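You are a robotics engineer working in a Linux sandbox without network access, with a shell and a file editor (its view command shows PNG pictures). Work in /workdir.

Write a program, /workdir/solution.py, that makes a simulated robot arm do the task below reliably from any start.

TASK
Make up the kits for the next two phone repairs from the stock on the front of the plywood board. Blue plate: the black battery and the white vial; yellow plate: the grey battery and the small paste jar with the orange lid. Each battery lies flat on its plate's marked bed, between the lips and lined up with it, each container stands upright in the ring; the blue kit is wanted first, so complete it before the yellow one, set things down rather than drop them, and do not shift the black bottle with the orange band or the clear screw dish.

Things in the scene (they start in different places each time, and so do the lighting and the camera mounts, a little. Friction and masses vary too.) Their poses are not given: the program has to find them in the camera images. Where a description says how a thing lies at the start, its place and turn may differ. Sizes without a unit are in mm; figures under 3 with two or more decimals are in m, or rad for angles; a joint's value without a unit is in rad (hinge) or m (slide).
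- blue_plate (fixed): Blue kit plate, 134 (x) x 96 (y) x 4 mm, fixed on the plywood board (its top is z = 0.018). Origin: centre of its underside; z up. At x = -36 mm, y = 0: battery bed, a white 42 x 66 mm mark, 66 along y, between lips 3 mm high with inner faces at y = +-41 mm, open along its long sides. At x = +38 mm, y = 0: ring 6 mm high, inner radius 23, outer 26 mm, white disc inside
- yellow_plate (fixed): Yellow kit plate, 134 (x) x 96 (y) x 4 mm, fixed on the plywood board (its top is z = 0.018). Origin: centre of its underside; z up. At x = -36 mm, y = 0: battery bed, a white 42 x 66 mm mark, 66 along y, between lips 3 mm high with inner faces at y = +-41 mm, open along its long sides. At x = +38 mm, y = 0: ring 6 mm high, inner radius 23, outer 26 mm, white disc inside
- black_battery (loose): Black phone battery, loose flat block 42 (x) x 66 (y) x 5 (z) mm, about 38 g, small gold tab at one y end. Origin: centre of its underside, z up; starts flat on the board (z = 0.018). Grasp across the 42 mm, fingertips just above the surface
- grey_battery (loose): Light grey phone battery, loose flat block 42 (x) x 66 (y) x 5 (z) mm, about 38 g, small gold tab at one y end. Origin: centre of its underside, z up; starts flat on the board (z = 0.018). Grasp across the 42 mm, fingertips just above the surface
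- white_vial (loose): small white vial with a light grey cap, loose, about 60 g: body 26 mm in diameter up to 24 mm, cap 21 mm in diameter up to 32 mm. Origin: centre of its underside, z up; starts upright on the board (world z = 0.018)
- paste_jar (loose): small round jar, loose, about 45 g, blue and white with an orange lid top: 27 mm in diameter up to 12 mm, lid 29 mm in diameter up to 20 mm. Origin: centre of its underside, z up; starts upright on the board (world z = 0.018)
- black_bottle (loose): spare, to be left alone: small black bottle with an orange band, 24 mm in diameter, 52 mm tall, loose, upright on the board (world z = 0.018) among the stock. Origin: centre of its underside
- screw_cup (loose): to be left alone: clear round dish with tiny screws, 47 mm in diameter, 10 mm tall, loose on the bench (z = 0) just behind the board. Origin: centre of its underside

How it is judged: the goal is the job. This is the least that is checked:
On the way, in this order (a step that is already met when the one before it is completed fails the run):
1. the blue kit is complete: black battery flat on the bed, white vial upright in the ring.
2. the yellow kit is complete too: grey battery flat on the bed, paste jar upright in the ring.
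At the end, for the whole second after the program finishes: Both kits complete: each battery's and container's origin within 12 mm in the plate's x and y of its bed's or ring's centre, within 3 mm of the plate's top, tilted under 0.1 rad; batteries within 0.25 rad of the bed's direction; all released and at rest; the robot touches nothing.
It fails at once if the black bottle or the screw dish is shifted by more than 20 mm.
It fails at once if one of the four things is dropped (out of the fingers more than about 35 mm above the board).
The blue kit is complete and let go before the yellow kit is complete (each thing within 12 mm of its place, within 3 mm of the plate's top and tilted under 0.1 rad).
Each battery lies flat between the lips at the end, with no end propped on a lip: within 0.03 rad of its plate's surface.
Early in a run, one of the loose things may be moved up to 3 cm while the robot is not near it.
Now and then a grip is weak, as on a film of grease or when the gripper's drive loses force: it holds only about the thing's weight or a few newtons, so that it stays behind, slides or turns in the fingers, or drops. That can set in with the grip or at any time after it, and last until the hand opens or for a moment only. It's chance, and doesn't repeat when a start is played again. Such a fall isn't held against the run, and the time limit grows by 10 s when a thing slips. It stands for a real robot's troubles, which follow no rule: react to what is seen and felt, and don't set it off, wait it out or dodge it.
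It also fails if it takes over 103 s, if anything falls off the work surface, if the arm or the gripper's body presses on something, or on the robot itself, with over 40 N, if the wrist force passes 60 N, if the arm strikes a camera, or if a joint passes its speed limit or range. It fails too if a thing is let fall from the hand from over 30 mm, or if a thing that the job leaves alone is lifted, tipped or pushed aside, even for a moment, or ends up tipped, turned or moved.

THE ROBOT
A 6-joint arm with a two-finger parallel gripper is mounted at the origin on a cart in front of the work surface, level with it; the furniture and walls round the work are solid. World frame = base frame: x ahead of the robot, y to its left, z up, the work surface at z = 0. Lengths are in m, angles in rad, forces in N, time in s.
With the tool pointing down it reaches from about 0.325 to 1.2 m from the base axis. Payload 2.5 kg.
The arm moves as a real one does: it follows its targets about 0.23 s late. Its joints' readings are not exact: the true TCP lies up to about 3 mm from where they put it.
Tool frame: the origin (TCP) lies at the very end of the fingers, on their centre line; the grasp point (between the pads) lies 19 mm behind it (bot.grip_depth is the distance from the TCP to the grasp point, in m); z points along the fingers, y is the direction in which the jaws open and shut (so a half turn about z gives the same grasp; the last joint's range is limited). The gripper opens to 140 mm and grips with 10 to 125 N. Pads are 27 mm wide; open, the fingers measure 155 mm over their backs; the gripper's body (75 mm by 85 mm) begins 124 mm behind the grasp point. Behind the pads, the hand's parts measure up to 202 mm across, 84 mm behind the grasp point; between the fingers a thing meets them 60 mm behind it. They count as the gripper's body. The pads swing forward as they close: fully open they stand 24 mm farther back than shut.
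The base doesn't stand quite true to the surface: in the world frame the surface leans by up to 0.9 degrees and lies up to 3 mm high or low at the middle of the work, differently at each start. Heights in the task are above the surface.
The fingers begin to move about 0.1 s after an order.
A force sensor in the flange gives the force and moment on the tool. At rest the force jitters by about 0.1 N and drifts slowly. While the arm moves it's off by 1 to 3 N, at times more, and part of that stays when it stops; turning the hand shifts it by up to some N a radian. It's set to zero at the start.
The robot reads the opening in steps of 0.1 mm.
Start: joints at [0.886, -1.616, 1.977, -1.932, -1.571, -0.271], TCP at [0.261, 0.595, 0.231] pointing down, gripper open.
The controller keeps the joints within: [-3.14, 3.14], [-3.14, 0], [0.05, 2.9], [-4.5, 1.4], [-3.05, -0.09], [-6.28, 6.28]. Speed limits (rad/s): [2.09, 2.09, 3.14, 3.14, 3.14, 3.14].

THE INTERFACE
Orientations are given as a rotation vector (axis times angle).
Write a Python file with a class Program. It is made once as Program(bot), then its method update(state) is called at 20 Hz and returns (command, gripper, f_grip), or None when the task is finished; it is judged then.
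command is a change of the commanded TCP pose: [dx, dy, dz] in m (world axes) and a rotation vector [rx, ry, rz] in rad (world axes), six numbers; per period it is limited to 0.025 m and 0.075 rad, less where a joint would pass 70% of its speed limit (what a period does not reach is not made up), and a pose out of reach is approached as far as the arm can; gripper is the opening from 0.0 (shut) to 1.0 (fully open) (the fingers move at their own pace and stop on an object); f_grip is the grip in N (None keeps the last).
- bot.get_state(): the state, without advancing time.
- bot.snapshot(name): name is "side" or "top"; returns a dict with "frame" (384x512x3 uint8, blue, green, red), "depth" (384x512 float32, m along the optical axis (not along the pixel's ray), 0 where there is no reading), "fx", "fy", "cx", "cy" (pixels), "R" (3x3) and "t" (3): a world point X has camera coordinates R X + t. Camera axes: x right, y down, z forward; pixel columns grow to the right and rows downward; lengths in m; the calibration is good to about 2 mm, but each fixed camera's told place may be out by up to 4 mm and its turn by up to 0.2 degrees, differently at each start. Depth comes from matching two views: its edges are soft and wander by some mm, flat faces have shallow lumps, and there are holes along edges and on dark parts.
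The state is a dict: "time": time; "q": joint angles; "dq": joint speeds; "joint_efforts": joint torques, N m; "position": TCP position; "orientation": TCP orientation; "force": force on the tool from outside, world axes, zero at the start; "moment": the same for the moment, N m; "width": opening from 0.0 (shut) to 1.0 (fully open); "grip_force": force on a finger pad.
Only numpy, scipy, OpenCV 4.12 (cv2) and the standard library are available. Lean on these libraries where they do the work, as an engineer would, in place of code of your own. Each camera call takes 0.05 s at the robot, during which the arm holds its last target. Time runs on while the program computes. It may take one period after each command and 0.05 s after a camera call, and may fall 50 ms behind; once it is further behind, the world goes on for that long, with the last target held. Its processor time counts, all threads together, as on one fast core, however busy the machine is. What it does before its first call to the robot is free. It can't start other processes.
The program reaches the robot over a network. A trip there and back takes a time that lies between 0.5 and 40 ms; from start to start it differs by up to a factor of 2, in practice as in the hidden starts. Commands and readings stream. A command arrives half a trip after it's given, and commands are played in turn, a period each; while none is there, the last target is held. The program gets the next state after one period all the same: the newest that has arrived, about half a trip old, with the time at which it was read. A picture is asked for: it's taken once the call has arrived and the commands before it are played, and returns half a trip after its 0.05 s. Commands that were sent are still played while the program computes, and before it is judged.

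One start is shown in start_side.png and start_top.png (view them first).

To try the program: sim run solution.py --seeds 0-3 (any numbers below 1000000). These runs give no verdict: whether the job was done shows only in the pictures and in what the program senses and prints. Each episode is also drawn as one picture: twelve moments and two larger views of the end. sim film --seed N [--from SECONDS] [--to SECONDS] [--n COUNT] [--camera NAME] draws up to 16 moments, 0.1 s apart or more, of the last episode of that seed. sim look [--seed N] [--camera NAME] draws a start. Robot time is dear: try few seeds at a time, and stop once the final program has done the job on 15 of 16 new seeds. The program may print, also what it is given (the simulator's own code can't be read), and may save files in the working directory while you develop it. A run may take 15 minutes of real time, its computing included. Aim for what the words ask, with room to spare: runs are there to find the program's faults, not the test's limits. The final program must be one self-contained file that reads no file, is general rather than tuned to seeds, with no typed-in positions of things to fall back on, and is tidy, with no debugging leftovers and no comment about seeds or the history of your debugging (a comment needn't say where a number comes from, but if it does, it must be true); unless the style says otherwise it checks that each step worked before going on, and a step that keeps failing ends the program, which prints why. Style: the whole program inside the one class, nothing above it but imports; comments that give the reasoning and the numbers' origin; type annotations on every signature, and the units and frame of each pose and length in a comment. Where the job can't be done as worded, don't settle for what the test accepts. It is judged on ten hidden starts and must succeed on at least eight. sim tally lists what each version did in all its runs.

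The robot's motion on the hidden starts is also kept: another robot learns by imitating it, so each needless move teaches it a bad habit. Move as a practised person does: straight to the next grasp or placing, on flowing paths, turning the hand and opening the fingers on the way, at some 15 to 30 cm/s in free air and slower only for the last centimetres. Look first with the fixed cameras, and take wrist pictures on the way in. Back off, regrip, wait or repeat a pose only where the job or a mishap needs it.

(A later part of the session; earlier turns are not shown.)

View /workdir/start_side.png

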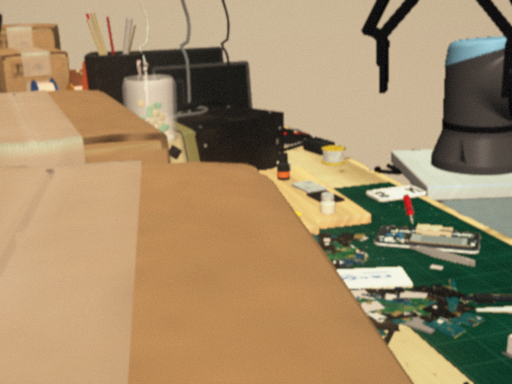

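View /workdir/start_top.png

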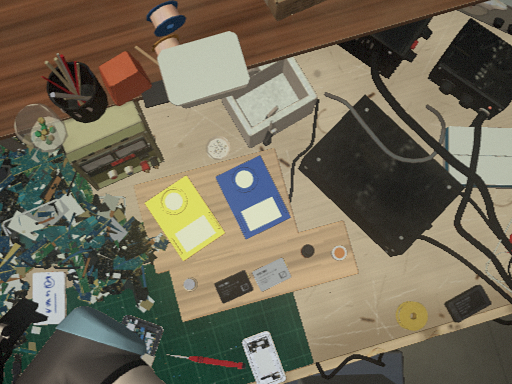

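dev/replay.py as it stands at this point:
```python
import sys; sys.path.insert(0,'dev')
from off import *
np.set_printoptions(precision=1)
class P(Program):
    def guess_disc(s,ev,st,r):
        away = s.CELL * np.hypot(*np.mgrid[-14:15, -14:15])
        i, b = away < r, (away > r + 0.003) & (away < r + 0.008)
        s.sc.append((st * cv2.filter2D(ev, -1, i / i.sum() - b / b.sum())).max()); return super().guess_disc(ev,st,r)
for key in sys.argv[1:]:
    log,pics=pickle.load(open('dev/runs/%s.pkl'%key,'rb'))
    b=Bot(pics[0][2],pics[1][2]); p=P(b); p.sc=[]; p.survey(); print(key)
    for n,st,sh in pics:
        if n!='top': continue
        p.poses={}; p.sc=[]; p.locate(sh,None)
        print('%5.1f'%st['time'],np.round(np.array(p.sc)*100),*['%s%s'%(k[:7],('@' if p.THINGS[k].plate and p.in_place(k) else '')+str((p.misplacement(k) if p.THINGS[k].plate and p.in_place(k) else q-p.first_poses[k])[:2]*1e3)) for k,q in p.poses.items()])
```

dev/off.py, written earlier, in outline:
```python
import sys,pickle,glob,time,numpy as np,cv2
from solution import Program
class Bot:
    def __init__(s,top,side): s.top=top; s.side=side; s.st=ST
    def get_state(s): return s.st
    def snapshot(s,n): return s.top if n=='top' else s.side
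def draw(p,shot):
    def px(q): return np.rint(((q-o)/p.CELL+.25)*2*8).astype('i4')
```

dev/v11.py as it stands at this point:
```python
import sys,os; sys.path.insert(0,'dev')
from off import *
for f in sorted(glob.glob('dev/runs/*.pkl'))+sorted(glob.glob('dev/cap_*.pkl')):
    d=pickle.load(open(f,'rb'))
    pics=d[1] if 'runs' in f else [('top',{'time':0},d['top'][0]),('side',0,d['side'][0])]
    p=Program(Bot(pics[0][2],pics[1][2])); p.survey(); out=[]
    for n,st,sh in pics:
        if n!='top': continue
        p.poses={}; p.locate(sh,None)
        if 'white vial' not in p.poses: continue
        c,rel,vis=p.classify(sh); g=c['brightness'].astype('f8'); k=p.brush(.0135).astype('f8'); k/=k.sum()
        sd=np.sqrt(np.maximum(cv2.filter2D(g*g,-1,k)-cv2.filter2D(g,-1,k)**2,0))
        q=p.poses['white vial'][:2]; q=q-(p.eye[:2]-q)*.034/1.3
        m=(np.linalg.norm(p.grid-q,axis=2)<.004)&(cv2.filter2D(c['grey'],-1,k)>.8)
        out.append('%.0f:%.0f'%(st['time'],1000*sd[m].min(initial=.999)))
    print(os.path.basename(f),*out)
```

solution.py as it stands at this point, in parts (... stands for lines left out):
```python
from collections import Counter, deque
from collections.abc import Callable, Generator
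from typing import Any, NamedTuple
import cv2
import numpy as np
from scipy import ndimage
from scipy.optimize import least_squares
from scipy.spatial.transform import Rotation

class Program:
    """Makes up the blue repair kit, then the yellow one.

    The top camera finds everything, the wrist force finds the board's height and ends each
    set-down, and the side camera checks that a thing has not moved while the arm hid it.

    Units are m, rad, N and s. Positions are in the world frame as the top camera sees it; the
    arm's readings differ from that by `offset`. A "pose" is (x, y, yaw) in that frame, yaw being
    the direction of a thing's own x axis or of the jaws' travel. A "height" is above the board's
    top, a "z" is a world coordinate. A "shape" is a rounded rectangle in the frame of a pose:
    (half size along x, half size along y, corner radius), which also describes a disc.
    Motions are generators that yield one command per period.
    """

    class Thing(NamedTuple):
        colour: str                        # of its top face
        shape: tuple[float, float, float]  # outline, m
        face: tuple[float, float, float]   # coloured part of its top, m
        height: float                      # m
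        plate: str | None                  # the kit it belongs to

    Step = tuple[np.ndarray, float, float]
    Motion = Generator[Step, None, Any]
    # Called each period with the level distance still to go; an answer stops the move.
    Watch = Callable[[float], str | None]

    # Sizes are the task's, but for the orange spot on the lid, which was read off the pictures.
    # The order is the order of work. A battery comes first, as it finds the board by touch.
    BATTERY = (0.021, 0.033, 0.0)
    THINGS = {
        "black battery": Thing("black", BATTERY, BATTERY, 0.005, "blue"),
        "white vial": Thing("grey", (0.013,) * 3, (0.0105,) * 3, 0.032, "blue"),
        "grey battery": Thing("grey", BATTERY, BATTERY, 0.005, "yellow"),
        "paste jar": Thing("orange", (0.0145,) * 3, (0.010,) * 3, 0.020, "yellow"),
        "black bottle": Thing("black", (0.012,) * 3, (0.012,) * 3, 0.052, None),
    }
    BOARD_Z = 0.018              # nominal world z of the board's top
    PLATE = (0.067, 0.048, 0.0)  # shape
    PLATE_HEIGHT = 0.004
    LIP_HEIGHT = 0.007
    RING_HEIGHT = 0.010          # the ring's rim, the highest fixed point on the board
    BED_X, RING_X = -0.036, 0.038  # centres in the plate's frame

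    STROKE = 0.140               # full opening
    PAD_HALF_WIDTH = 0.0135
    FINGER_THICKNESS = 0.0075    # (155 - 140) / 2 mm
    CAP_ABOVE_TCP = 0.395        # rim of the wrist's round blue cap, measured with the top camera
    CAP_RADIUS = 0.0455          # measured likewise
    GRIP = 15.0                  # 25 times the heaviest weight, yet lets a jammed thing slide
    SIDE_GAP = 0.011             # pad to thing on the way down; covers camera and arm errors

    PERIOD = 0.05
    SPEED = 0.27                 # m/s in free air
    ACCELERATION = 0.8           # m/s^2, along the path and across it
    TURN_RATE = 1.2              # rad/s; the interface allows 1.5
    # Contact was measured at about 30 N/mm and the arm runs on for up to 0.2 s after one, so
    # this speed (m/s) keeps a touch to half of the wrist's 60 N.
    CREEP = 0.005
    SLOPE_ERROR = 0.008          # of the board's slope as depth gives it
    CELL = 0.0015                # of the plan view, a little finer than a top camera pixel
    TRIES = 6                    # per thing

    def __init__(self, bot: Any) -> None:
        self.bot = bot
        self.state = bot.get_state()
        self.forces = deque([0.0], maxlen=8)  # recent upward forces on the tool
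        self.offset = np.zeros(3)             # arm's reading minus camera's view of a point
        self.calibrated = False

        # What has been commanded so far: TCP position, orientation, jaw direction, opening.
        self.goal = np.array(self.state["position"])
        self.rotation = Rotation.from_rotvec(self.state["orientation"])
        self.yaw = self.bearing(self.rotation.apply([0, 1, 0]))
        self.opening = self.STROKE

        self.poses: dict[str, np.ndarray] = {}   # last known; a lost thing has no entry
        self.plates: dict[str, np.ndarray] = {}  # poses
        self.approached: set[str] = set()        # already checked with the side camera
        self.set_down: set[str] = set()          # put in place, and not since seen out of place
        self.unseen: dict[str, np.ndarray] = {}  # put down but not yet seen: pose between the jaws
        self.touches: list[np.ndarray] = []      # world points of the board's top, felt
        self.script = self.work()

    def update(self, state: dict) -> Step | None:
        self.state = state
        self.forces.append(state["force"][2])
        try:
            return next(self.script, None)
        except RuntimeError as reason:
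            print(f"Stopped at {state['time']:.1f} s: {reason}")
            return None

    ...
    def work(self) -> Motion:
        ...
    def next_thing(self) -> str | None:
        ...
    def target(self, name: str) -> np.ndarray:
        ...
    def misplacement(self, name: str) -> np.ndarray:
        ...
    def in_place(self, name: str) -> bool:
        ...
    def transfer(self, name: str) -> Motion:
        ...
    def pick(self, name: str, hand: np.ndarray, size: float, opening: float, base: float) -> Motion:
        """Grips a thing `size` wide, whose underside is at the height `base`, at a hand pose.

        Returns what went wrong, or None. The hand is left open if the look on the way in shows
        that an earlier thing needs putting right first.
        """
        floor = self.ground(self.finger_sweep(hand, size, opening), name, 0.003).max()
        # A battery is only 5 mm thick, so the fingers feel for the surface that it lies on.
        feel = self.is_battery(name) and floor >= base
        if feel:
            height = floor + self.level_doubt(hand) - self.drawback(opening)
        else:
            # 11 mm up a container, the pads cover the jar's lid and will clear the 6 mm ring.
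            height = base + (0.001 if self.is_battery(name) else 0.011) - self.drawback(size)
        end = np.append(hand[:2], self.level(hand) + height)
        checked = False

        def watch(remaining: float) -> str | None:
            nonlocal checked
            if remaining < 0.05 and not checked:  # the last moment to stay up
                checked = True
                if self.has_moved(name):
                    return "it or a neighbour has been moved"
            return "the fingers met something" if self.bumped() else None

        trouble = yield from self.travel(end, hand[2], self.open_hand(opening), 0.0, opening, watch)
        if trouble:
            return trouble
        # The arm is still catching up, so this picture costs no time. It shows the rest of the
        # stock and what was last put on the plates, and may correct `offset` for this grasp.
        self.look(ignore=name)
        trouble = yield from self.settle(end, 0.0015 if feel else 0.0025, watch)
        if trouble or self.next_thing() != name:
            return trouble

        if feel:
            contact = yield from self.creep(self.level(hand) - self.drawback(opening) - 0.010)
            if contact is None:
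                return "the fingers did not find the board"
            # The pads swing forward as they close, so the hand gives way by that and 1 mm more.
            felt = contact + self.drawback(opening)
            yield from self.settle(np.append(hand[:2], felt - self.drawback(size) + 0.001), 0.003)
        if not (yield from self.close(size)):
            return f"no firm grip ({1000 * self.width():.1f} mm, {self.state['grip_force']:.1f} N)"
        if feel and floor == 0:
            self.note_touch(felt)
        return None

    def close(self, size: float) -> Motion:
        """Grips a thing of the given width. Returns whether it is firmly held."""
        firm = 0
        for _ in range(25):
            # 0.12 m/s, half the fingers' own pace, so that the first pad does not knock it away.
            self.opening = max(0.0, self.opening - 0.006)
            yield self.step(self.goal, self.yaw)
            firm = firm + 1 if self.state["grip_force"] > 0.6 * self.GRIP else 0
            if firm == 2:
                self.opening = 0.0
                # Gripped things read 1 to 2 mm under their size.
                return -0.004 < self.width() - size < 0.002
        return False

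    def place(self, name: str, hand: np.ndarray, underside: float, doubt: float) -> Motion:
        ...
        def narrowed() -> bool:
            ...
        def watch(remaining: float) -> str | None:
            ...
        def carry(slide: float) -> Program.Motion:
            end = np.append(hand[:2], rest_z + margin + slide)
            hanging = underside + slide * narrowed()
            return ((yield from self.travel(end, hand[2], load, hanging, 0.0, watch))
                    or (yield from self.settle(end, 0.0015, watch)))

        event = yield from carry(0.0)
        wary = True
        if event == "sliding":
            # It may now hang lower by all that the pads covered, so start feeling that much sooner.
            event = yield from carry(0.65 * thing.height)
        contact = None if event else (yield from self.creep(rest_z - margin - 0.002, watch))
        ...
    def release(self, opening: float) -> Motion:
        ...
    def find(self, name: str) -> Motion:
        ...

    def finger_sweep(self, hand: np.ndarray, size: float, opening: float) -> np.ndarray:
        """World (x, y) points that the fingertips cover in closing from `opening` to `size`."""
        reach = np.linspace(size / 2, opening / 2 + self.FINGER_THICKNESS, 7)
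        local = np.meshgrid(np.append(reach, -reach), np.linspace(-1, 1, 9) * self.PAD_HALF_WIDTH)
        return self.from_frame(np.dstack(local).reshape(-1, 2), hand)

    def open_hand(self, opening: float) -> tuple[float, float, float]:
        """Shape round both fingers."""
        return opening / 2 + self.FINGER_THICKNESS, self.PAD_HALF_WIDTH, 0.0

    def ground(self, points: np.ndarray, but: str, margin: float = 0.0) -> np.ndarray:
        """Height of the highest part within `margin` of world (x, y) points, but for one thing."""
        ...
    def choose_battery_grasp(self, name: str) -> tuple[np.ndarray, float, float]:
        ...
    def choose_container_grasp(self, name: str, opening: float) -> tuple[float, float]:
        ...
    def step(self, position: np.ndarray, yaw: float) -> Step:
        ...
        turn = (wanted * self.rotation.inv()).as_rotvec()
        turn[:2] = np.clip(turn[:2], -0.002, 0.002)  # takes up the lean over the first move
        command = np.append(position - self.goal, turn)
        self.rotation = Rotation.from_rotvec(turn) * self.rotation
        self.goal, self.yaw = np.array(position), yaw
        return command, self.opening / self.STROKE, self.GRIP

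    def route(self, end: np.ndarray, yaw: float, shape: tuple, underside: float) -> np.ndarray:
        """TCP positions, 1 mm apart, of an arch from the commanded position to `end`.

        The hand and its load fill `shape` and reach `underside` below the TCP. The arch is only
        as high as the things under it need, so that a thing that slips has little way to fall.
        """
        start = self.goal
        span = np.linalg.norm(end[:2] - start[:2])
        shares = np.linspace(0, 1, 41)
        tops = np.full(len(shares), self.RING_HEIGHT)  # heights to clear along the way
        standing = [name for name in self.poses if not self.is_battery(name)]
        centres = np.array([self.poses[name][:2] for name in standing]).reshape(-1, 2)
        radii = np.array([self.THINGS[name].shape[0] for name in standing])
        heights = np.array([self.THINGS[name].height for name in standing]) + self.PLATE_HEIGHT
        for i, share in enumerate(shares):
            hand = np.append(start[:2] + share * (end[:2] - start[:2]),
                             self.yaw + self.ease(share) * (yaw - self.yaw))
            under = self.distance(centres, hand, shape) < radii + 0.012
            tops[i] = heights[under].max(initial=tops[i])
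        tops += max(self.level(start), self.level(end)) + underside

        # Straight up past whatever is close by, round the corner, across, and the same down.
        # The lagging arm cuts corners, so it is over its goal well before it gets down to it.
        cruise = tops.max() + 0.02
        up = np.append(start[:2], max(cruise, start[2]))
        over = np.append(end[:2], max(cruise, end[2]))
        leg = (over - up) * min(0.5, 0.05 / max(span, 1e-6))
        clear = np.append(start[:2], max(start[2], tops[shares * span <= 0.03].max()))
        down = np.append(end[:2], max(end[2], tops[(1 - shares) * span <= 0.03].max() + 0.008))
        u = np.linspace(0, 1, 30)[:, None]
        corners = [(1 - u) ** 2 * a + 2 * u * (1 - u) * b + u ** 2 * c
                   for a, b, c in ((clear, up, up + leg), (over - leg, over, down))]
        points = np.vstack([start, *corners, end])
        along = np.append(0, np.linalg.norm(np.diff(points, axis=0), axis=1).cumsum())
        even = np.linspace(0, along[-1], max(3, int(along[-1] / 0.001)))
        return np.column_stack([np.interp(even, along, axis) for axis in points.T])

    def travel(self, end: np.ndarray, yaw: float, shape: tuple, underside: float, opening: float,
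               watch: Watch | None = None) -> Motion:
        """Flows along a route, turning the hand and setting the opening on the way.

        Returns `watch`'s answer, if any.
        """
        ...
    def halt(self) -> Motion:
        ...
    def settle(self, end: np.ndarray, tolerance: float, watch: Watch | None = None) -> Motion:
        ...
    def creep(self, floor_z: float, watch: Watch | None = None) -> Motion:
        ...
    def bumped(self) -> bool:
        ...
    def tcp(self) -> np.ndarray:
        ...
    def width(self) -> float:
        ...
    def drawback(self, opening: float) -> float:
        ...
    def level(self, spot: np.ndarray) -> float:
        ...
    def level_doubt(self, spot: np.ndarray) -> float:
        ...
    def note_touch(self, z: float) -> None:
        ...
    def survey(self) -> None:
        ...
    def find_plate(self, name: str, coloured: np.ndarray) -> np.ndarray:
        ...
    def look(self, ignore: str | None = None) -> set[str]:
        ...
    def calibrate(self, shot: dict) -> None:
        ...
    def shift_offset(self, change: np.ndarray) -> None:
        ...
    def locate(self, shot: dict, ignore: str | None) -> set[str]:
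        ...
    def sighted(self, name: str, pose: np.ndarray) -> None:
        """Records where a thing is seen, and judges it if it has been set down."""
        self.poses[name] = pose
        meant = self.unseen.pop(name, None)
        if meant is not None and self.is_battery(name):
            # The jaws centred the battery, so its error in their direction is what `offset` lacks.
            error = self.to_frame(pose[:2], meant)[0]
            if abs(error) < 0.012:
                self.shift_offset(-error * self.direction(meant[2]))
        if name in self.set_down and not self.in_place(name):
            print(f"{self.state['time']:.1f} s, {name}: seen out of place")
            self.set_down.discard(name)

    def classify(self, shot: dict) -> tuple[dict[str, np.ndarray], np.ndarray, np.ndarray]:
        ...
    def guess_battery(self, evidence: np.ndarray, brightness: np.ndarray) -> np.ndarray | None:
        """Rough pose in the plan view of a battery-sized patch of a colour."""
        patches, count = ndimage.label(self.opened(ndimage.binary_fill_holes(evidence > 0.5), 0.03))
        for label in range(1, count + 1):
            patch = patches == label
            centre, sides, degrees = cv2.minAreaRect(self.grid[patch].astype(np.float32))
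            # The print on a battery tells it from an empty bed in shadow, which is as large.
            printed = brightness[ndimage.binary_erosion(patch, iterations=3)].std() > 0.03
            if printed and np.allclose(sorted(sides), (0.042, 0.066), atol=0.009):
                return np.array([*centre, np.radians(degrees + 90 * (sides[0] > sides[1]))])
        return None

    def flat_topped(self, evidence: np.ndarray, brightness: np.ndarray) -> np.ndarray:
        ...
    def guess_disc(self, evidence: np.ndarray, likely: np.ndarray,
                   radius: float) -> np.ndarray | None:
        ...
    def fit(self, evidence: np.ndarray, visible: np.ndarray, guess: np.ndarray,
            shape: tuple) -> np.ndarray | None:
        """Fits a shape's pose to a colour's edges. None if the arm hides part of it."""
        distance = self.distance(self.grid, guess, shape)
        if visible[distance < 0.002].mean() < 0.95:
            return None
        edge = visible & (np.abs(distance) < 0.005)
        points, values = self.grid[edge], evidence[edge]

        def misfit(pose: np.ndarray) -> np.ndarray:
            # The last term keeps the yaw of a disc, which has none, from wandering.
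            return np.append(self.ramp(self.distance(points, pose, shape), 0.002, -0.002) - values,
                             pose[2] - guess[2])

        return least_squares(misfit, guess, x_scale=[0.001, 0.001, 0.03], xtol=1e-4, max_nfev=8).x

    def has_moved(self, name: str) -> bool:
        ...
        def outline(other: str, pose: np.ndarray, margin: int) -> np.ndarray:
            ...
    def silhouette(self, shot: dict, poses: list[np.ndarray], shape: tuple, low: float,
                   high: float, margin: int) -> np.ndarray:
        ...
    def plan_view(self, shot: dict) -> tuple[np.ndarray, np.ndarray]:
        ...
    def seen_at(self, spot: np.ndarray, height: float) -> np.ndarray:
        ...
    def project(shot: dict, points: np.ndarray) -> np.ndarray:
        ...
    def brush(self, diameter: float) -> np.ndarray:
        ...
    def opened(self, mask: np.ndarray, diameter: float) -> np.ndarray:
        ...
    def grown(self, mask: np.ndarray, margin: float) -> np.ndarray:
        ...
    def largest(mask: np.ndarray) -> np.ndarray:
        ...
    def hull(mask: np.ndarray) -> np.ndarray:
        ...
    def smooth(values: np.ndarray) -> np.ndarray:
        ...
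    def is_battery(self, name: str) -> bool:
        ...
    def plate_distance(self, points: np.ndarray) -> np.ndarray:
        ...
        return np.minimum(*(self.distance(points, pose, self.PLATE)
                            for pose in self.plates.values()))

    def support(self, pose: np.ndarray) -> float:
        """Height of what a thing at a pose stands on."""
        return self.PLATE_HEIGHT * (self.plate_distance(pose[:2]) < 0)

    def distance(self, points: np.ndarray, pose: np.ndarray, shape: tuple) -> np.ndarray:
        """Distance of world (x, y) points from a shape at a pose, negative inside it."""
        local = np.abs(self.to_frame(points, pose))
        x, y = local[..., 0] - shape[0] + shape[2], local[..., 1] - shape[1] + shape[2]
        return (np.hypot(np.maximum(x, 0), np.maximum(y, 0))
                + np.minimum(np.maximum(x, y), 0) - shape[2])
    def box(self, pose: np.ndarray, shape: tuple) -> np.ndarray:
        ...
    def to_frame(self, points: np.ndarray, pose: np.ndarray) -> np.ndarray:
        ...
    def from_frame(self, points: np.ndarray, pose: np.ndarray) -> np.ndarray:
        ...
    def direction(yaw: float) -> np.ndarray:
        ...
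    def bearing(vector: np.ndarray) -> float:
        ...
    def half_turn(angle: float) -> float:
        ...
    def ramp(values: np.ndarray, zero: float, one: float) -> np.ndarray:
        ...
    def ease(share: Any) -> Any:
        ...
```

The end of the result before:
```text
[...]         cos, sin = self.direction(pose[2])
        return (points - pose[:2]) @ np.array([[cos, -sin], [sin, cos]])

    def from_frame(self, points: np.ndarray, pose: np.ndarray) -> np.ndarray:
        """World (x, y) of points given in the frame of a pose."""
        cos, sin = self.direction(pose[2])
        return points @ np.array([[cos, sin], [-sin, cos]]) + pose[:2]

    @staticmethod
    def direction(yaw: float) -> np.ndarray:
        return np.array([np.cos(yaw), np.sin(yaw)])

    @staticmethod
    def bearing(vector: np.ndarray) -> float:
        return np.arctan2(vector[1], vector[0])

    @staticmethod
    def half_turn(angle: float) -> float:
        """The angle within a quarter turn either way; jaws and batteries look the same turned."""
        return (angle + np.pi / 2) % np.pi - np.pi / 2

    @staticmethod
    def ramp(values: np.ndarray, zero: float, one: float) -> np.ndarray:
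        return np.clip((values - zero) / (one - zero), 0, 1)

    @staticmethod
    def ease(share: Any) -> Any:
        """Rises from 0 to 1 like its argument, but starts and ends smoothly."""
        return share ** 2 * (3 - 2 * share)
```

```bash
cd /workdir; K=$(ls dev/runs | sed 's/.pkl//'); python3 dev/replay.py $K > dev/before.txt; python3 - <<'E'
s=open('solution.py').read()
def rep(a,b,n=1):
    global s
    assert s.count(a)==n,(a,s.count(a)); s=s.replace(a,b)
rep('''        patches, count = ndimage.label(self.opened(ndimage.binary_fill_holes(evidence > 0.5), 0.03))
''','''        # Smoothing fills in the print, and the opening takes off any container that touches it.
        patches, count = ndimage.label(self.opened(self.smooth(evidence) > 0.45, 0.03))
''')
rep('''            error = self.to_frame(pose[:2], meant)[0]
            if abs(error) < 0.012:
''','''            # A larger error than `offset` can have means that the battery was disturbed.
            error = self.to_frame(pose[:2], meant)[0]
            if abs(error) < (0.006 if self.calibrated else 0.012):
''')
rep('''                # Gripped things read 1 to 2 mm under their size.
                return -0.004''','''                # Gripped things read 1 to 3 mm under their size.
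                return -0.005''')
a=s.index("    class Thing(NamedTuple)"); b=s.index("    def update(self")
s=s[:a]+'''    class Thing(NamedTuple):
        colour: str                        # of its top face
        shape: tuple[float, float, float]  # its outline, m, own frame
        face: tuple[float, float, float]   # the coloured part of its top, m, own frame
        height: float                      # m, from its underside
        plate: str | None                  # the kit it belongs to

    Shape = tuple[float, float, float]
    Step = tuple[np.ndarray, float, float]  # pose change (m, rad, world), opening (0 to 1), N
    Motion = Generator[Step, None, Any]
    # Called each period with the level distance (m) still to go; an answer stops the move.
    Watch = Callable[[float], str | None]

    # Sizes are the task's, but for the orange spot on the lid, which was read off the pictures.
    # The order is the order of work. A battery comes first, as it finds the board by touch.
    BATTERY = (0.021, 0.033, 0.0)  # shape, m, own frame
    THINGS = {
        "black battery": Thing("black", BATTERY, BATTERY, 0.005, "blue"),
        "white vial": Thing("grey", (0.013,) * 3, (0.0105,) * 3, 0.032, "blue"),
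        "grey battery": Thing("grey", BATTERY, BATTERY, 0.005, "yellow"),
        "paste jar": Thing("orange", (0.0145,) * 3, (0.010,) * 3, 0.020, "yellow"),
        "black bottle": Thing("black", (0.012,) * 3, (0.012,) * 3, 0.052, None),
    }
    BOARD_Z = 0.018                # m, nominal world z of the board's top
    PLATE = (0.067, 0.048, 0.0)    # shape, m, own frame
    PLATE_HEIGHT = 0.004           # m above the board
    LIP_HEIGHT = 0.007             # m above the board: the plate and 3 mm
    RING_HEIGHT = 0.010            # m above the board: the plate and 6 mm
    BED_X, RING_X = -0.036, 0.038  # m, centres in the plate's frame

    STROKE = 0.140                 # m, full opening
    PAD_HALF_WIDTH = 0.0135        # m, along the tool's x
    FINGER_THICKNESS = 0.0075      # m, along the tool's y: (155 - 140) / 2 mm
    CAP_ABOVE_TCP = 0.395          # m up the tool's axis to the rim of the wrist's round blue cap
    CAP_RADIUS = 0.0455            # m; both measured with the top camera
    GRIP = 15.0                    # N; 25 times the heaviest weight, yet lets a jammed thing slide
    SIDE_GAP = 0.011               # m from pad to thing on the way down, for camera and arm errors

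    PERIOD = 0.05                  # s
    SPEED = 0.27                   # m/s in free air
    ACCELERATION = 0.8             # m/s^2, along the path and across it
    TURN_RATE = 1.2                # rad/s; the interface allows 1.5
    # Contact was measured at about 30 N/mm and the arm runs on for up to 0.2 s after one, so
    # this speed keeps a touch to half of the wrist's 60 N.
    CREEP = 0.005                  # m/s
    SLOPE_ERROR = 0.008            # m/m, of the board's slope as depth gives it
    CELL = 0.0015                  # m, of the plan view; a little finer than a top camera pixel
    TRIES = 6                      # per thing

    def __init__(self, bot: Any) -> None:
        self.bot = bot
        self.state = bot.get_state()
        self.forces = deque([0.0], maxlen=8)  # N, recent forces on the tool along world z
        self.offset = np.zeros(3)             # m, world: arm's reading minus camera's view
        self.calibrated = False

        # What has been commanded so far.
        self.goal = np.array(self.state["position"])                   # TCP, m, world
        self.rotation = Rotation.from_rotvec(self.state["orientation"])  # tool to world
        self.yaw = self.bearing(self.rotation.apply([0, 1, 0]))        # of the jaws, rad, world
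        self.opening = self.STROKE                                     # m

        # Poses are (m, m, rad), world.
        self.poses: dict[str, np.ndarray] = {}   # last known; a held or lost thing has no entry
        self.plates: dict[str, np.ndarray] = {}
        self.unseen: dict[str, np.ndarray] = {}  # put down but not yet seen: pose between the jaws
        self.set_down: set[str] = set()          # put in place, and not since seen out of place
        self.approached: set[str] = set()        # already checked with the side camera
        self.touches: list[np.ndarray] = []      # m, world: points of the board's top, felt
        self.script = self.work()

'''+s[b:]
s=s.replace("shape: tuple,","shape: Shape,").replace("shape: tuple)","shape: Shape)")
rep("def open_hand(self, opening: float) -> tuple[float, float, float]:","def open_hand(self, opening: float) -> Shape:")
rep('''        self.goal = np.array(self.state["position"])                   # TCP''','''        self.goal = np.array(self.state["position"])                     # TCP''')
rep('''[0, 1, 0]))        # of''','''[0, 1, 0]))          # of''')
rep('''self.STROKE                                     # m''','''self.STROKE                                       # m''')
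rep('''    Units are m, rad, N and s. Positions''','''    Units are m, rad, N and s throughout. Positions''')
rep('''throughout. Positions are in the world frame as the top camera sees it; the
    arm's readings differ from that by `offset`. A "pose" is (x, y, yaw) in that frame, yaw being
    the direction of a thing's own x axis or of the jaws' travel. A "height" is above the board's
    top, a "z" is a world coordinate. A "shape" is a rounded rectangle in the frame of a pose:
    (half size along x, half size along y, corner radius), which also describes a disc.
''','''throughout. Positions are in the world frame as the top camera sees
    it; the arm's readings differ from that by `offset`. A "pose" is (x, y, yaw) in that frame, yaw
    being the direction of a thing's own x axis or of the jaws' travel. A "height" is above the
    board's top, a "z" is a world coordinate. A "shape" is a rounded rectangle in the frame of a
    pose: (half size along x, half size along y, corner radius), which also describes a disc.
''')
open('solution.py','w').write(s)
E
python3 dev/replay.py $K > dev/after.txt; diff dev/before.txt dev/after.txt | cut -c1-190 | head -40; python3 dev/off.py | head -14 | cut -c1-90; awk 'length>100' solution.py; sed -n 295,690p solution.py
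```

```text
8c8
<  18.5 [ 0. 93. 99.] black b@[1.7 0.2] grey ba[-0. -0.] paste j[-13.6  -9.1] black b[ 0. -0.]
---
>  18.5 [ 0. 93. 99.] black b@[1.7 0.3] grey ba[-0. -0.] paste j[-13.6  -9.1] black b[ 0. -0.]
16,20c16,20
<  36.9 [ 0.  0. 99.] black b@[1.7 0.2] black b[0. 0.]
<  40.6 [ 0.  0. 99.] black b@[1.7 0.2] grey ba[80.6 74.6] black b[ 0. -0.]
<  41.9 [ 0.  0. 93.] black b@[1.7 0.2]
<  47.8 [ 0.  0. 99.] black b@[1.7 0.2] grey ba@[ 0.1 -0.2] black b[ 0. -0.]
<  51.0 [-0. 86. 99.] black b@[1.7 0.2] paste j@[2.2 0.2] black b[-0.  0.]
---
>  36.9 [ 0.  0. 99.] black b@[1.7 0.3] black b[0. 0.]
>  40.6 [ 0.  0. 99.] black b@[1.7 0.3] grey ba[80.6 74.6] black b[ 0. -0.]
>  41.9 [ 0.  0. 93.] black b@[1.7 0.3]
>  47.8 [ 0.  0. 99.] black b@[1.7 0.3] grey ba@[ 0.1 -0.2] black b[ 0. -0.]
>  51.0 [-0. 86. 99.] black b@[1.7 0.3] paste j@[2.2 0.2] black b[-0.  0.]
24c24
<  64.2 [ 0. 89. 99.] black b@[1.7 0.2] paste j@[-0.3 -0.2] black b[-0. -0.]
---
>  64.2 [ 0. 89. 99.] black b@[1.7 0.3] paste j@[-0.3 -0.2] black b[-0. -0.]
32c32
<  15.1 [  0.  90. 100.] black b@[3.6 0.5] grey ba[-0.   0.1] paste j[21.3 -1. ] black b[-0. -0.]
---
>  15.1 [  0.  90. 100.] black b@[3.6 0.5] grey ba[-0.  0.] paste j[21.3 -1. ] black b[-0. -0.]
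56c56
<   8.3 [  0.  94. 100.] black b@[2.1 1.4] grey ba[10.1 15.7] paste j[-0.  0.] black b[0. 0.]
---
>   8.3 [  0.  94. 100.] black b@[2.1 1.4] grey ba[10.2 15.7] paste j[-0.  0.] black b[0. 0.]
104c104
<  17.4 [74.  0. 99.] black b@[ 1.5 -0.1] grey ba@[0.9 0.3] white v@[-1.6 -1.9] black b[0. 0.]
---
>  17.4 [74.  0. 99.] black b@[ 1.5 -0.1] grey ba@[0.8 0.2] white v@[-1.6 -1.9] black b[0. 0.]
112c112
<  20.9 [76.  0. 98.] black b@[ 1.1 -0.5] white v@[ 0.5 -0.2] black b[0. 0.]
---
>  20.9 [76.  0. 98.] black b@[ 1.1 -0.4] white v@[ 0.5 -0.2] black b[0. 0.]
118c118
<  13.1 [75. 92. 99.] black b@[1.9 0.2] white v@[ 1.8 -0.3] paste j[0. 0.] black b[-0.  0.]
---
>  13.1 [75. 92. 99.] black b@[1.8 0.1] white v@[ 1.8 -0.3] paste j[0. 0.] black b[-0.  0.]
        yield from self.release(held_width + 0.018)
        return None

    def release(self, opening: float) -> Motion:
        """Opens the fingers, and returns once they are well on their way to that opening."""
        self.opening = opening
        for _ in range(20):
            yield self.step(self.goal, self.yaw)
            if self.width() > opening - 0.012:
                return
        raise RuntimeError("the fingers do not open")

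    def find(self, name: str) -> Motion:
        """Draws the hand back until the top camera sees the thing."""
        if self.state["grip_force"] > 0 and self.width() > 0.01:
            yield from self.release(self.width() + 0.018)
        # The wrist and knuckles hide the board up to about 0.12 m round the hand, and the arm
        # hides what lies towards the base. So go 0.15 m towards the base from where the thing
        # should be, and sideways for what the arm's inner limit (0.325) leaves of that.
        near = self.poses.get(name, self.tcp())[:2]
        bearing, distance = self.bearing(near), np.linalg.norm(near)
        inner = 0.345
        radius = max(inner, distance - 0.15)
        swing = np.copysign(np.sqrt(max(0, 0.13 ** 2 - (distance - radius) ** 2)) / distance,
                            self.bearing(self.goal) - bearing)
        opening = max(self.opening, 0.04)
        for radius, swing in ((radius, swing), (inner, 0.35), (inner, -0.35)):
            spot = radius * self.direction(bearing + swing)
            end = np.append(spot, self.level(spot) + 0.08)
            yield from self.travel(end, self.yaw, self.open_hand(opening), 0.0, opening)
            yield from self.settle(end, 0.015)
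            if name in self.look():
                return
        raise RuntimeError(f"the {name} is not to be seen on the board; it may have fallen over")

    # ------------------------------------------------------------------ choosing the grasp

    def finger_sweep(self, hand: np.ndarray, size: float, opening: float) -> np.ndarray:
        """World (x, y) points that the fingertips cover in closing from `opening` to `size`."""
        reach = np.linspace(size / 2, opening / 2 + self.FINGER_THICKNESS, 7)
        local = np.meshgrid(np.append(reach, -reach), np.linspace(-1, 1, 9) * self.PAD_HALF_WIDTH)
        return self.from_frame(np.dstack(local).reshape(-1, 2), hand)

    def open_hand(self, opening: float) -> Shape:
        """Shape round both fingers."""
        return opening / 2 + self.FINGER_THICKNESS, self.PAD_HALF_WIDTH, 0.0

    def ground(self, points: np.ndarray, but: str, margin: float = 0.0) -> np.ndarray:
        """Height of the highest part within `margin` of world (x, y) points, but for one thing."""
        heights = [self.PLATE_HEIGHT * (self.plate_distance(points) < margin)]
        for plate in self.plates.values():
            x, y = self.to_frame(points, plate).T
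            # The lips are about as long as the bed is wide, and 4 mm thick in the pictures.
            lips = np.maximum(abs(x - self.BED_X) - 0.021, abs(abs(y) - 0.043) - 0.002)
            ring = abs(np.hypot(x - self.RING_X, y) - 0.0245) - 0.0015
            heights += [self.LIP_HEIGHT * (lips < margin), self.RING_HEIGHT * (ring < margin)]
        heights += [(self.support(pose) + self.THINGS[name].height)
                    * (self.distance(points, pose, self.THINGS[name].shape) < margin)
                    for name, pose in self.poses.items() if name != but]
        return np.max(heights, axis=0)

    def choose_battery_grasp(self, name: str) -> tuple[np.ndarray, float, float]:
        """Hand pose, width held and opening of the plainest grasp that has room for the fingers.

        A finger that comes down on a plate's edge or a neighbour passes over the battery, so
        it tries opening less, then gripping off centre, and last gripping by the ends.
        """
        pose = self.poses[name]
        base = self.ground(pose[:2], name)
        grasps = []
        for turn, size in ((0, 2 * self.BATTERY[0]), (np.pi / 2, 2 * self.BATTERY[1])):
            yaw = self.yaw + self.half_turn(pose[2] + turn - self.yaw)
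            # Off centre by no more than leaves 20 mm of the pads on the battery.
            most = sum(self.BATTERY) - size / 2 + self.PAD_HALF_WIDTH - 0.020
            for shift in most * np.array([0, 1, -1, 2, -2, 3, -3, 4, -4]) / 4:
                hand = np.append(pose[:2] + shift * self.direction(yaw + np.pi / 2), yaw)
                for opening in size + 2 * np.array([self.SIDE_GAP, 0.008, 0.005]):
                    sweep = self.finger_sweep(hand, size, opening)
                    too_high = self.ground(sweep, name, 0.003).max() - base
                    if too_high <= 0:
                        return hand, size, opening
                    grasps.append((too_high, len(grasps), hand, size, opening))
        return min(grasps)[2:]

    def choose_container_grasp(self, name: str, opening: float) -> tuple[float, float]:
        """Yaw of the jaws at the grasp and their turn on the way: the least that leaves room.

        A container can be held any way round, so the hand can keep clear of its neighbours and
        of the equipment round the board. Above the pads the hand is taken as a capsule 134 mm by
        44 mm, a little more than it measures in the side pictures.
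        """
        start, goal = self.poses[name][:2], self.target(name)[:2]
        yaws = self.yaw + np.linspace(-np.pi / 2, np.pi / 2, 19)
        shares = np.linspace(0, 1, 9)
        lack = np.zeros((len(shares), len(yaws)))  # shortfall from 20 mm of room, along the way
        for i, share in enumerate(shares):
            spot = start + share * (goal - start)
            near = self.equipment[np.linalg.norm(self.equipment - spot, axis=1) < 0.09]
            for j, yaw in enumerate(yaws):
                room = self.distance(near, np.append(spot, yaw), (0.067, 0.022, 0.022))
                lack[i, j] = 0.02 - room.min(initial=0.02)
        for other, pose in self.poses.items():
            if other != name and not self.is_battery(other):
                for j, yaw in enumerate(yaws):
                    room = self.distance(pose[:2], np.append(start, yaw), self.open_hand(opening))
                    lack[0, j] = max(lack[0, j], 0.02 - room + self.THINGS[other].shape[0])

        # Every pair of yaws for picking and placing; 10 mm short is as bad as 2 rad of turning.
        pick, place = np.indices((len(yaws), len(yaws)))
        lacks = np.array([lack[i, np.rint(pick + self.ease(share) * (place - pick)).astype(int)]
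                          for i, share in enumerate(shares)])
        turning = np.abs(yaws[pick] - self.yaw) + np.abs(yaws[place] - yaws[pick])
        cost = turning + 2 * ((lacks / 0.01) ** 2).sum(axis=0)
        pick, place = np.unravel_index(cost.argmin(), cost.shape)
        return yaws[pick], yaws[place] - yaws[pick]

    # ------------------------------------------------------------------ moving

    def step(self, position: np.ndarray, yaw: float) -> Step:
        """The command that takes the TCP to a position, its jaws to a yaw, square to the board."""
        # The tool's y axis is the jaws' direction and its z axis points down.
        wanted = self.lean * Rotation.from_euler("xz", [np.pi, yaw + np.pi / 2])
        turn = (wanted * self.rotation.inv()).as_rotvec()
        turn[:2] = np.clip(turn[:2], -0.002, 0.002)  # takes up the lean over the first move
        command = np.append(position - self.goal, turn)
        self.rotation = Rotation.from_rotvec(turn) * self.rotation
        self.goal, self.yaw = np.array(position), yaw
        return command, self.opening / self.STROKE, self.GRIP

    def route(self, end: np.ndarray, yaw: float, shape: Shape, underside: float) -> np.ndarray:
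        """TCP positions, 1 mm apart, of an arch from the commanded position to `end`.

        The hand and its load fill `shape` and reach `underside` below the TCP. The arch is only
        as high as the things under it need, so that a thing that slips has little way to fall.
        """
        start = self.goal
        span = np.linalg.norm(end[:2] - start[:2])
        shares = np.linspace(0, 1, 41)
        tops = np.full(len(shares), self.RING_HEIGHT)  # heights to clear along the way
        standing = [name for name in self.poses if not self.is_battery(name)]
        centres = np.array([self.poses[name][:2] for name in standing]).reshape(-1, 2)
        radii = np.array([self.THINGS[name].shape[0] for name in standing])
        heights = np.array([self.THINGS[name].height for name in standing]) + self.PLATE_HEIGHT
        for i, share in enumerate(shares):
            hand = np.append(start[:2] + share * (end[:2] - start[:2]),
                             self.yaw + self.ease(share) * (yaw - self.yaw))
            under = self.distance(centres, hand, shape) < radii + 0.012
            tops[i] = heights[under].max(initial=tops[i])
        tops += max(self.level(start), self.level(end)) + underside

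        # Straight up past whatever is close by, round the corner, across, and the same down.
        # The lagging arm cuts corners, so it is over its goal well before it gets down to it.
        cruise = tops.max() + 0.02
        up = np.append(start[:2], max(cruise, start[2]))
        over = np.append(end[:2], max(cruise, end[2]))
        leg = (over - up) * min(0.5, 0.05 / max(span, 1e-6))
        clear = np.append(start[:2], max(start[2], tops[shares * span <= 0.03].max()))
        down = np.append(end[:2], max(end[2], tops[(1 - shares) * span <= 0.03].max() + 0.008))
        u = np.linspace(0, 1, 30)[:, None]
        corners = [(1 - u) ** 2 * a + 2 * u * (1 - u) * b + u ** 2 * c
                   for a, b, c in ((clear, up, up + leg), (over - leg, over, down))]
        points = np.vstack([start, *corners, end])
        along = np.append(0, np.linalg.norm(np.diff(points, axis=0), axis=1).cumsum())
        even = np.linspace(0, along[-1], max(3, int(along[-1] / 0.001)))
        return np.column_stack([np.interp(even, along, axis) for axis in points.T])

    def travel(self, end: np.ndarray, yaw: float, shape: Shape, underside: float, opening: float,
               watch: Watch | None = None) -> Motion:
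        """Flows along a route, turning the hand and setting the opening on the way.

        Returns `watch`'s answer, if any.
        """
        points = self.route(end, yaw, shape, underside)
        remaining = np.linalg.norm(points[:, :2] - end[:2], axis=1).round(6)
        progress = (self.ease(1 - remaining / remaining[0]) if remaining[0] > 0.01
                    else np.linspace(0, 1, len(points)))
        yaws = self.yaw + progress * (yaw - self.yaw)
        openings = self.opening + np.minimum(1, 2 * progress) * (opening - self.opening)

        # The fastest speed that the bends and the turning allow, then limited to what can be
        # reached from rest and braked to rest: v^2 changes by at most 2 a per metre.
        along = np.append(0, np.linalg.norm(np.diff(points, axis=0), axis=1).cumsum())
        pitch = max(along[1], 1e-6)
        bend = np.linalg.norm(np.gradient(np.gradient(points, axis=0), axis=0), axis=1) / pitch ** 2
        twist = np.abs(np.gradient(yaws)) / pitch
        landing = 0.03 + 4 * (along[-1] - along)  # 7 cm/s at 1 cm from the end
        square = np.minimum.reduce([np.minimum(self.SPEED, landing) ** 2,
                                    self.ACCELERATION / (bend + 1e-6),
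                                    (self.TURN_RATE / (twist + 1e-6)) ** 2])
        square[[0, -1]] = 0
        gain = 2 * self.ACCELERATION * along
        square = np.minimum.accumulate(square - gain) + gain
        square = np.minimum.accumulate((square + gain)[::-1])[::-1] - gain
        speeds = np.sqrt(np.maximum(square, 1e-12))
        times = np.append(0, (2 * np.diff(along) / (speeds[1:] + speeds[:-1])).cumsum())

        table = np.column_stack([points, yaws, openings, remaining])
        for time in np.linspace(0, times[-1], int(times[-1] / self.PERIOD) + 2)[1:]:
            row = [np.interp(time, times, column) for column in table.T]
            self.opening = row[4]
            yield self.step(np.array(row[:3]), row[3])
            if watch and (answer := watch(row[5])):
                yield from self.halt()
                return answer
        return None

    def halt(self) -> Motion:
        """Stops a descent where the lagging arm now is."""
        yield self.step(self.goal + [0, 0, np.clip(self.tcp()[2] - self.goal[2], 0, 0.024)],
                        self.yaw)

    def settle(self, end: np.ndarray, tolerance: float, watch: Watch | None = None) -> Motion:
        """Waits for the TCP to get close to a nearby position. Returns `watch`'s answer, if any."""
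        for _ in range(40):
            yield self.step(end, self.yaw)
            if watch and (answer := watch(0.0)):
                yield from self.halt()
                return answer
            if np.linalg.norm(self.tcp() - self.goal) < tolerance:
                return None
        raise RuntimeError("the arm does not reach its target")

    def creep(self, floor_z: float, watch: Watch | None = None) -> Motion:
        """Lowers the hand until it is pushed back. Returns the TCP's z there, or None."""
        free = np.median(self.forces)
        while self.goal[2] > floor_z - 0.002:  # the arm trails its goal by less than that
            yield self.step(self.goal - [0, 0, self.CREEP * self.PERIOD], self.yaw)
            # 3 N is the wrist sensor's error in motion. Open pads feel a touch sooner.
            if self.forces[-1] - free > 3.0 or (self.opening > 0 and self.state["grip_force"] > 1):
                return self.tcp()[2]
            if watch and watch(0.0):
                break
        return None

    def bumped(self) -> bool:
        """Whether the tool is pushed up by more than fast motion can account for."""
        return self.forces[-1] - np.median(self.forces) > 8.0

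    def tcp(self) -> np.ndarray:
        return self.state["position"] - self.offset

    def width(self) -> float:
        return self.state["width"] * self.STROKE

    def drawback(self, opening: float) -> float:
        """How far the fingertips stand behind the TCP at an opening.

        An arc of 100 mm radius, foremost 5 mm from shut, gives the stated 24 mm when fully open
        and the 3.6 and 1.1 mm that were measured by touch at openings of 64 and 42 mm.
        """
        return 0.1 - np.sqrt(0.1 ** 2 - (opening / 2 - 0.005) ** 2)

    def level(self, spot: np.ndarray) -> float:
        """World z of the board's top under a point or pose."""
        return self.plane @ np.append(spot[:2] - self.middle, 1)

    def level_doubt(self, spot: np.ndarray) -> float:
        """How far `level` may be out at a point or pose."""
        if not self.touches:
            return 0.008  # 3 mm for the surface, 3 for the arm's readings, 2 for the lean
        nearest = np.linalg.norm(np.array(self.touches)[:, :2] - spot[:2], axis=1).min()
        return 0.001 + self.SLOPE_ERROR * nearest

    def note_touch(self, z: float) -> None:
        """Refits the board's plane with its top felt at this z under the TCP."""
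        self.touches.append(np.append(self.goal[:2], z))
        felt = np.array(self.touches)
        rows = np.vstack([np.eye(3),
                          np.column_stack([felt[:, :2] - self.middle, np.ones(len(felt))])])
        values = np.append(self.seen_plane, felt[:, 2])
        errors = np.array([self.SLOPE_ERROR, self.SLOPE_ERROR, 0.005] + [0.0005] * len(felt))
        self.plane = np.linalg.lstsq(rows / errors[:, None], values / errors)[0]

    # ------------------------------------------------------------------ seeing

    def survey(self) -> None:
        """Finds the plates, the board, the equipment and the stock before the arm hides them."""
        shot = self.bot.snapshot("top")
        self.first_side = self.bot.snapshot("side")
        self.eye = -shot["R"].T @ shot["t"]  # top camera's world position
        rows, columns = np.indices(shot["depth"].shape)
        # World direction of each pixel, per metre of depth.
        self.rays = np.dstack([(columns - shot["cx"]) / shot["fx"],
                               (rows - shot["cy"]) / shot["fy"], np.ones(rows.shape)]) @ shot["R"]

        # The plan view is the picture laid on the board's plane: `grid` is each cell's (x, y).
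        rays = self.rays[[0, 0, -1, -1], [0, -1, 0, -1]]
        corners = self.eye[:2] + rays[:, :2] * (self.BOARD_Z - self.eye[2]) / rays[:, 2:]
        self.grid = np.dstack(np.meshgrid(*(np.arange(low, high, self.CELL) for low, high
                                            in zip(corners.min(axis=0), corners.max(axis=0)))))
        on_board = np.dstack([self.grid, np.full(self.grid.shape[:2], self.BOARD_Z)])
        self.pixels = self.project(shot, on_board).astype(np.float32)
        image, z = self.plan_view(shot)

        # The blue plate stands out in any light, and its white marks give the light's colour.
        blue, _, red = cv2.split(image)
        marks = self.find_plate("blue", (blue > 1.7 * red) & (blue > 90))
        self.white = np.median(image[marks], axis=0)
        blue, green, red = cv2.split(image / self.white)
        marks |= self.find_plate("yellow", (green - blue > 0.32) & (red > 0.7))

        # The board is the wood round the plates that is higher than the bench, 18 mm below.
        self.middle = np.mean([pose[:2] for pose in self.plates.values()], axis=0)
        plates = self.plate_distance(self.grid) < 0.004
        wood = (blue < 0.88 * red) & (green < 1.05 * red) & (green > 0.45)
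        raised = np.abs(self.smooth(z) - (np.nanmedian(z[plates]) - self.PLATE_HEIGHT)) < 0.009
        board = self.largest(self.opened((wood & raised) | plates, 0.012))
        flat = ~self.grown(~board, 0.012) & ~np.isnan(z)  # depth is rounded off at edges
        terms = np.column_stack([self.grid[flat] - self.middle, np.ones(flat.sum())])
        # The board's top as a plane: slope along x, slope along y, z at `middle`.
        plane = np.linalg.lstsq(terms, (z - plates * self.PLATE_HEIGHT)[flat])[0]
        bare_z = (self.grid - self.middle) @ plane[:2] + plane[2] + plates * self.PLATE_HEIGHT
        self.lean = Rotation.from_rotvec([plane[1], -plane[0], 0])
        # Depth gives good slopes, but the nominal level is surer than the one it gives.
        self.plane = self.seen_plane = np.append(plane[:2], self.BOARD_Z)

        # World (x, y) of all that is high enough to meet the hand above its pads, but the arm.
        cloud = (self.eye + self.rays * shot["depth"][..., None])[::2, ::2]
        self.equipment = cloud[(cloud[..., 2] > 0.085) & (cloud[..., 2] < 0.23)][:, :2]

        area = self.hull(board)
        x, y, w, h = cv2.boundingRect(self.grown(area, 0.03).astype(np.uint8))
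        crop = np.s_[y:y + h, x:x + w]
        self.grid, self.pixels = self.grid[crop], self.pixels[crop].copy()
        self.area, self.marks = self.grown(area, 0.006)[crop], self.grown(marks, 0.003)[crop]
        self.first_green, self.bare_z = green[crop] + 0.01, bare_z[crop]
        self.locate(shot, None)
        if missing := [name for name in self.THINGS if name not in self.poses]:
            raise RuntimeError(f"cannot find the {' or the '.join(missing)}")
        self.first_poses = dict(self.poses)

    def find_plate(self, name: str, coloured: np.ndarray) -> np.ndarray:
        """Takes a plate's pose from its two white marks. Returns their cells in the plan view."""
        body = self.largest(self.opened(coloured, 0.004))
        marks = self.opened(self.hull(body) & ~coloured, 0.015)
        bed = self.largest(marks)
        disc = marks & ~bed
        if bed.any() and disc.any():
            bed, disc = (self.seen_at(self.grid[mark].mean(axis=0), self.PLATE_HEIGHT)
                         for mark in (bed, self.largest(disc)))
            spacing = self.RING_X - self.BED_X
            if abs(np.linalg.norm(disc - bed) - spacing) < 0.005:
                self.plates[name] = np.append(bed - (disc - bed) * self.BED_X / spacing,
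                                              self.bearing(disc - bed))
                return marks
        raise RuntimeError(f"cannot find the {name} plate")

    def look(self, ignore: str | None = None) -> set[str]:
        """Takes a top picture and returns the things seen, but for the one under the hand."""
        shot = self.bot.snapshot("top")
        self.state = self.bot.get_state()
        if ignore and not self.calibrated:
            self.calibrate(shot)
        return self.locate(shot, ignore)

    def calibrate(self, shot: dict) -> None:
        """Measures `offset` from the wrist's round cap, which lies on the tool's axis."""
        axis = Rotation.from_rotvec(self.state["orientation"]).apply([0, 0, 1])
        cap = self.state["position"] - self.CAP_ABOVE_TCP * axis
        u, v = self.project(shot, cap).astype(int)
        window = np.s_[max(v - 50, 0):v + 50, max(u - 50, 0):u + 50]  # the cap is 70 pixels wide
        rays = self.rays[window]
        points = self.eye[:2] + rays[..., :2] * (cap[2] - self.eye[2]) / rays[..., 2:]
        # Its rim is darker than its middle, but of the same tint.
        colour = np.log(shot["frame"] + 1.0)
        tint = colour[..., :2] - colour[..., 2:]
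        alike = np.abs(tint[window] - tint[v - 5:v + 5, u - 5:u + 5].mean(axis=(0, 1))) < 0.17
        disc = ndimage.binary_fill_holes(
            self.largest(ndimage.binary_opening(alike.all(axis=2), iterations=3)))
        if disc.any():
            centre = points[disc].mean(axis=0)
            radius = np.sqrt(2 * points[disc].var(axis=0).sum())
            if abs(radius - self.CAP_RADIUS) < 0.002 and np.linalg.norm(cap[:2] - centre) < 0.012:
                self.shift_offset(cap[:2] - centre - self.offset[:2])
                self.calibrated = True

    def shift_offset(self, change: np.ndarray) -> None:
        """Adds a world (x, y) change to `offset`. The arm stays put, so its goal is renamed."""
        self.offset = self.offset + np.append(change, 0)
        self.goal = self.goal - np.append(change, 0)

    def locate(self, shot: dict, ignore: str | None) -> set[str]:
        """Updates the poses from a top picture and returns the things seen in it.

        A thing that the arm hides keeps its pose.
        """
        colours, relief, visible = self.classify(shot)
        seen = set()
        # Batteries go first, so that their corners are not taken for a container of that colour.
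        for name in sorted(self.THINGS, key=self.is_battery, reverse=True):
            thing, last = self.THINGS[name], self.poses.get(name)
            evidence = colours[thing.colour]
            if name == ignore:
                guess = None
            elif self.is_battery(name):
                guess = self.guess_battery(evidence, colours["brightness"])
Traceback (most recent call last):
  File "/workdir/dev/off.py", line 32, in <module>
    p.yaw=.45; ys=[p.choose_yaws(n,.05) for n in('white vial','paste jar')]; t3=time.process_time()
                   ^^^^^^^^^^^^^
AttributeError: 'Program' object has no attribute 'choose_yaws'
```

```bash
cd /workdir; cat > dev/plates.py <<'E'
import sys; sys.path.insert(0,'dev')
from off import *
out=[]
for f in sorted(glob.glob('dev/runs/*.pkl'))+sorted(glob.glob('dev/cap_*.pkl')):
    d=pickle.load(open(f,'rb'))
    a,b=(d[1][0][2],d[1][1][2]) if 'runs' in f else (d['top'][0],d['side'][0])
    p=Program(Bot(a,b)); p.survey(); out.append(np.r_[p.plates['blue'],p.plates['yellow']])
np.save(sys.argv[1],out)
E
python3 dev/plates.py dev/a.npy; python3 - <<'E'
s=open('solution.py').read()
def rep(a,b,n=1):
    global s
    assert s.count(a)==n,(a,s.count(a)); s=s.replace(a,b)
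rep('''        body = self.largest(self.opened(coloured, 0.004))
        marks = self.opened(self.hull(body) & ~coloured, 0.015)
''','''        body = self.largest(self.opened(ndimage.binary_fill_holes(coloured), 0.015))
        marks = self.opened(body & ~coloured, 0.015)
''')
rep('''            event = yield from carry(0.65 * thing.height)
''','''            arrived = np.linalg.norm(self.goal[:2] - hand[:2]) < 0.001
            event = None if arrived else (yield from carry(0.65 * thing.height))
''')
rep('''        """Grips a thing `size` wide, whose underside is at the height `base`, at a hand pose.
''','''        """Grips a thing `size` wide, whose underside is at the height `base`, at a hand pose.
''')
rep("        # Depth gives good slopes, but the nominal level is surer than the one it gives.\n","        # The slopes come from depth, but the nominal level is surer than the one depth gives.\n")
open('solution.py','w').write(s)
E
python3 dev/plates.py dev/b.npy; python3 -c "
import numpy as np; a,b=np.load('dev/a.npy'),np.load('dev/b.npy'); print(len(a),abs(a-b).max(0))"; awk 'length>100' solution.py; sim run solution.py --seeds 100-107
```

```text
32 [0. 0. 0. 0. 0. 0.]
seed 100: ran (28.62 s, 0.64 s of it while the program computed)
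  peaks (forces smoothed over 0.04 s; joint_speed as a share of its limit): {'wrist_N': 17.25, 'joint_speed': 0.4}
  printed:
    2.1 s, black battery: it or a neighbour has been moved
    Both kits seen complete at 27.3 s. Off centre, in mm: black battery [1.6 0.7], grey battery [-0.5  0.1], paste jar [-0.1  0.3], white vial [0.2 0.3]
seed 101: ran (26.13 s, 0.61 s of it while the program computed)
  peaks (forces smoothed over 0.04 s; joint_speed as a share of its limit): {'wrist_N': 29.07, 'joint_speed': 0.47}
  printed:
    16.7 s, grey battery: it slipped out of the fingers
    Stopped at 24.8 s: the fingers do not open
seed 102: ran (26.14 s, 0.56 s of it while the program computed)
  peaks (forces smoothed over 0.04 s; joint_speed as a share of its limit): {'wrist_N': 12.71, 'joint_speed': 0.42}
  printed:
    Both kits seen complete at 24.8 s. Off centre, in mm: black battery [2.9 0.3], grey battery [-0.3 -0.1], paste jar [0.3 0.6], white vial [-2.9 -0.8]
seed 103: ran (26.37 s, 0.54 s of it while the program computed)
  peaks (forces smoothed over 0.04 s; joint_speed as a share of its limit): {'wrist_N': 23.39, 'joint_speed': 0.39}
  printed:
    Both kits seen complete at 25.0 s. Off centre, in mm: black battery [2.1 0.1], grey battery [0.2 0.5], paste jar [0.2 0.3], white vial [-0.6  0.6]
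seed 104: ran (27.22 s, 0.43 s of it while the program computed)
  peaks (forces smoothed over 0.04 s; joint_speed as a share of its limit): {'wrist_N': 22.95, 'joint_speed': 0.44}
  printed:
    Both kits seen complete at 25.8 s. Off centre, in mm: black battery [0.7 0.6], grey battery [-0.3 -0.2], paste jar [-0.1  0.3], white vial [-1.3  1.3]
seed 105: ran (35.18 s, 0.69 s of it while the program computed)
  peaks (forces smoothed over 0.04 s; joint_speed as a share of its limit): {'wrist_N': 20.86, 'joint_speed': 0.39}
  printed:
    2.0 s, black battery: it or a neighbour has been moved
    11.8 s, white vial: it slipped out of the fingers
    Both kits seen complete at 33.8 s. Off centre, in mm: black battery [ 3.3 -0.2], grey battery [-0. -0.], paste jar [0.5 0.2], white vial [ 0.3 -0.4]
seed 106: ran (27.26 s, 0.53 s of it while the program computed)
  peaks (forces smoothed over 0.04 s; joint_speed as a share of its limit): {'wrist_N': 23.58, 'joint_speed': 0.37}
  printed:
    Both kits seen complete at 25.9 s. Off centre, in mm: black battery [2.  0.2], grey battery [-0.3  0.3], paste jar [ 0.2 -0.6], white vial [-1.5 -0.2]
seed 107: ran (26.71 s, 0.53 s of it while the program computed)
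  peaks (forces smoothed over 0.04 s; joint_speed as a share of its limit): {'wrist_N': 22.97, 'joint_speed': 0.43}
  printed:
    Both kits seen complete at 25.3 s. Off centre, in mm: black battery [0.8 0.2], grey battery [-0.5 -0. ], paste jar [0.  0.2], white vial [0.1 0.3]
seed 100 drawn, picture: /workdir/pics/film_45_100.png
seed 101 drawn, picture: /workdir/pics/film_45_101.png
seed 102 drawn, picture: /workdir/pics/film_45_102.png
seed 103 drawn, picture: /workdir/pics/film_45_103.png
seed 104 drawn, picture: /workdir/pics/film_45_104.png
seed 105 drawn, picture: /workdir/pics/film_45_105.png
seed 106 drawn, picture: /workdir/pics/film_45_106.png
seed 107 drawn, picture: /workdir/pics/film_45_107.png
8 run
```

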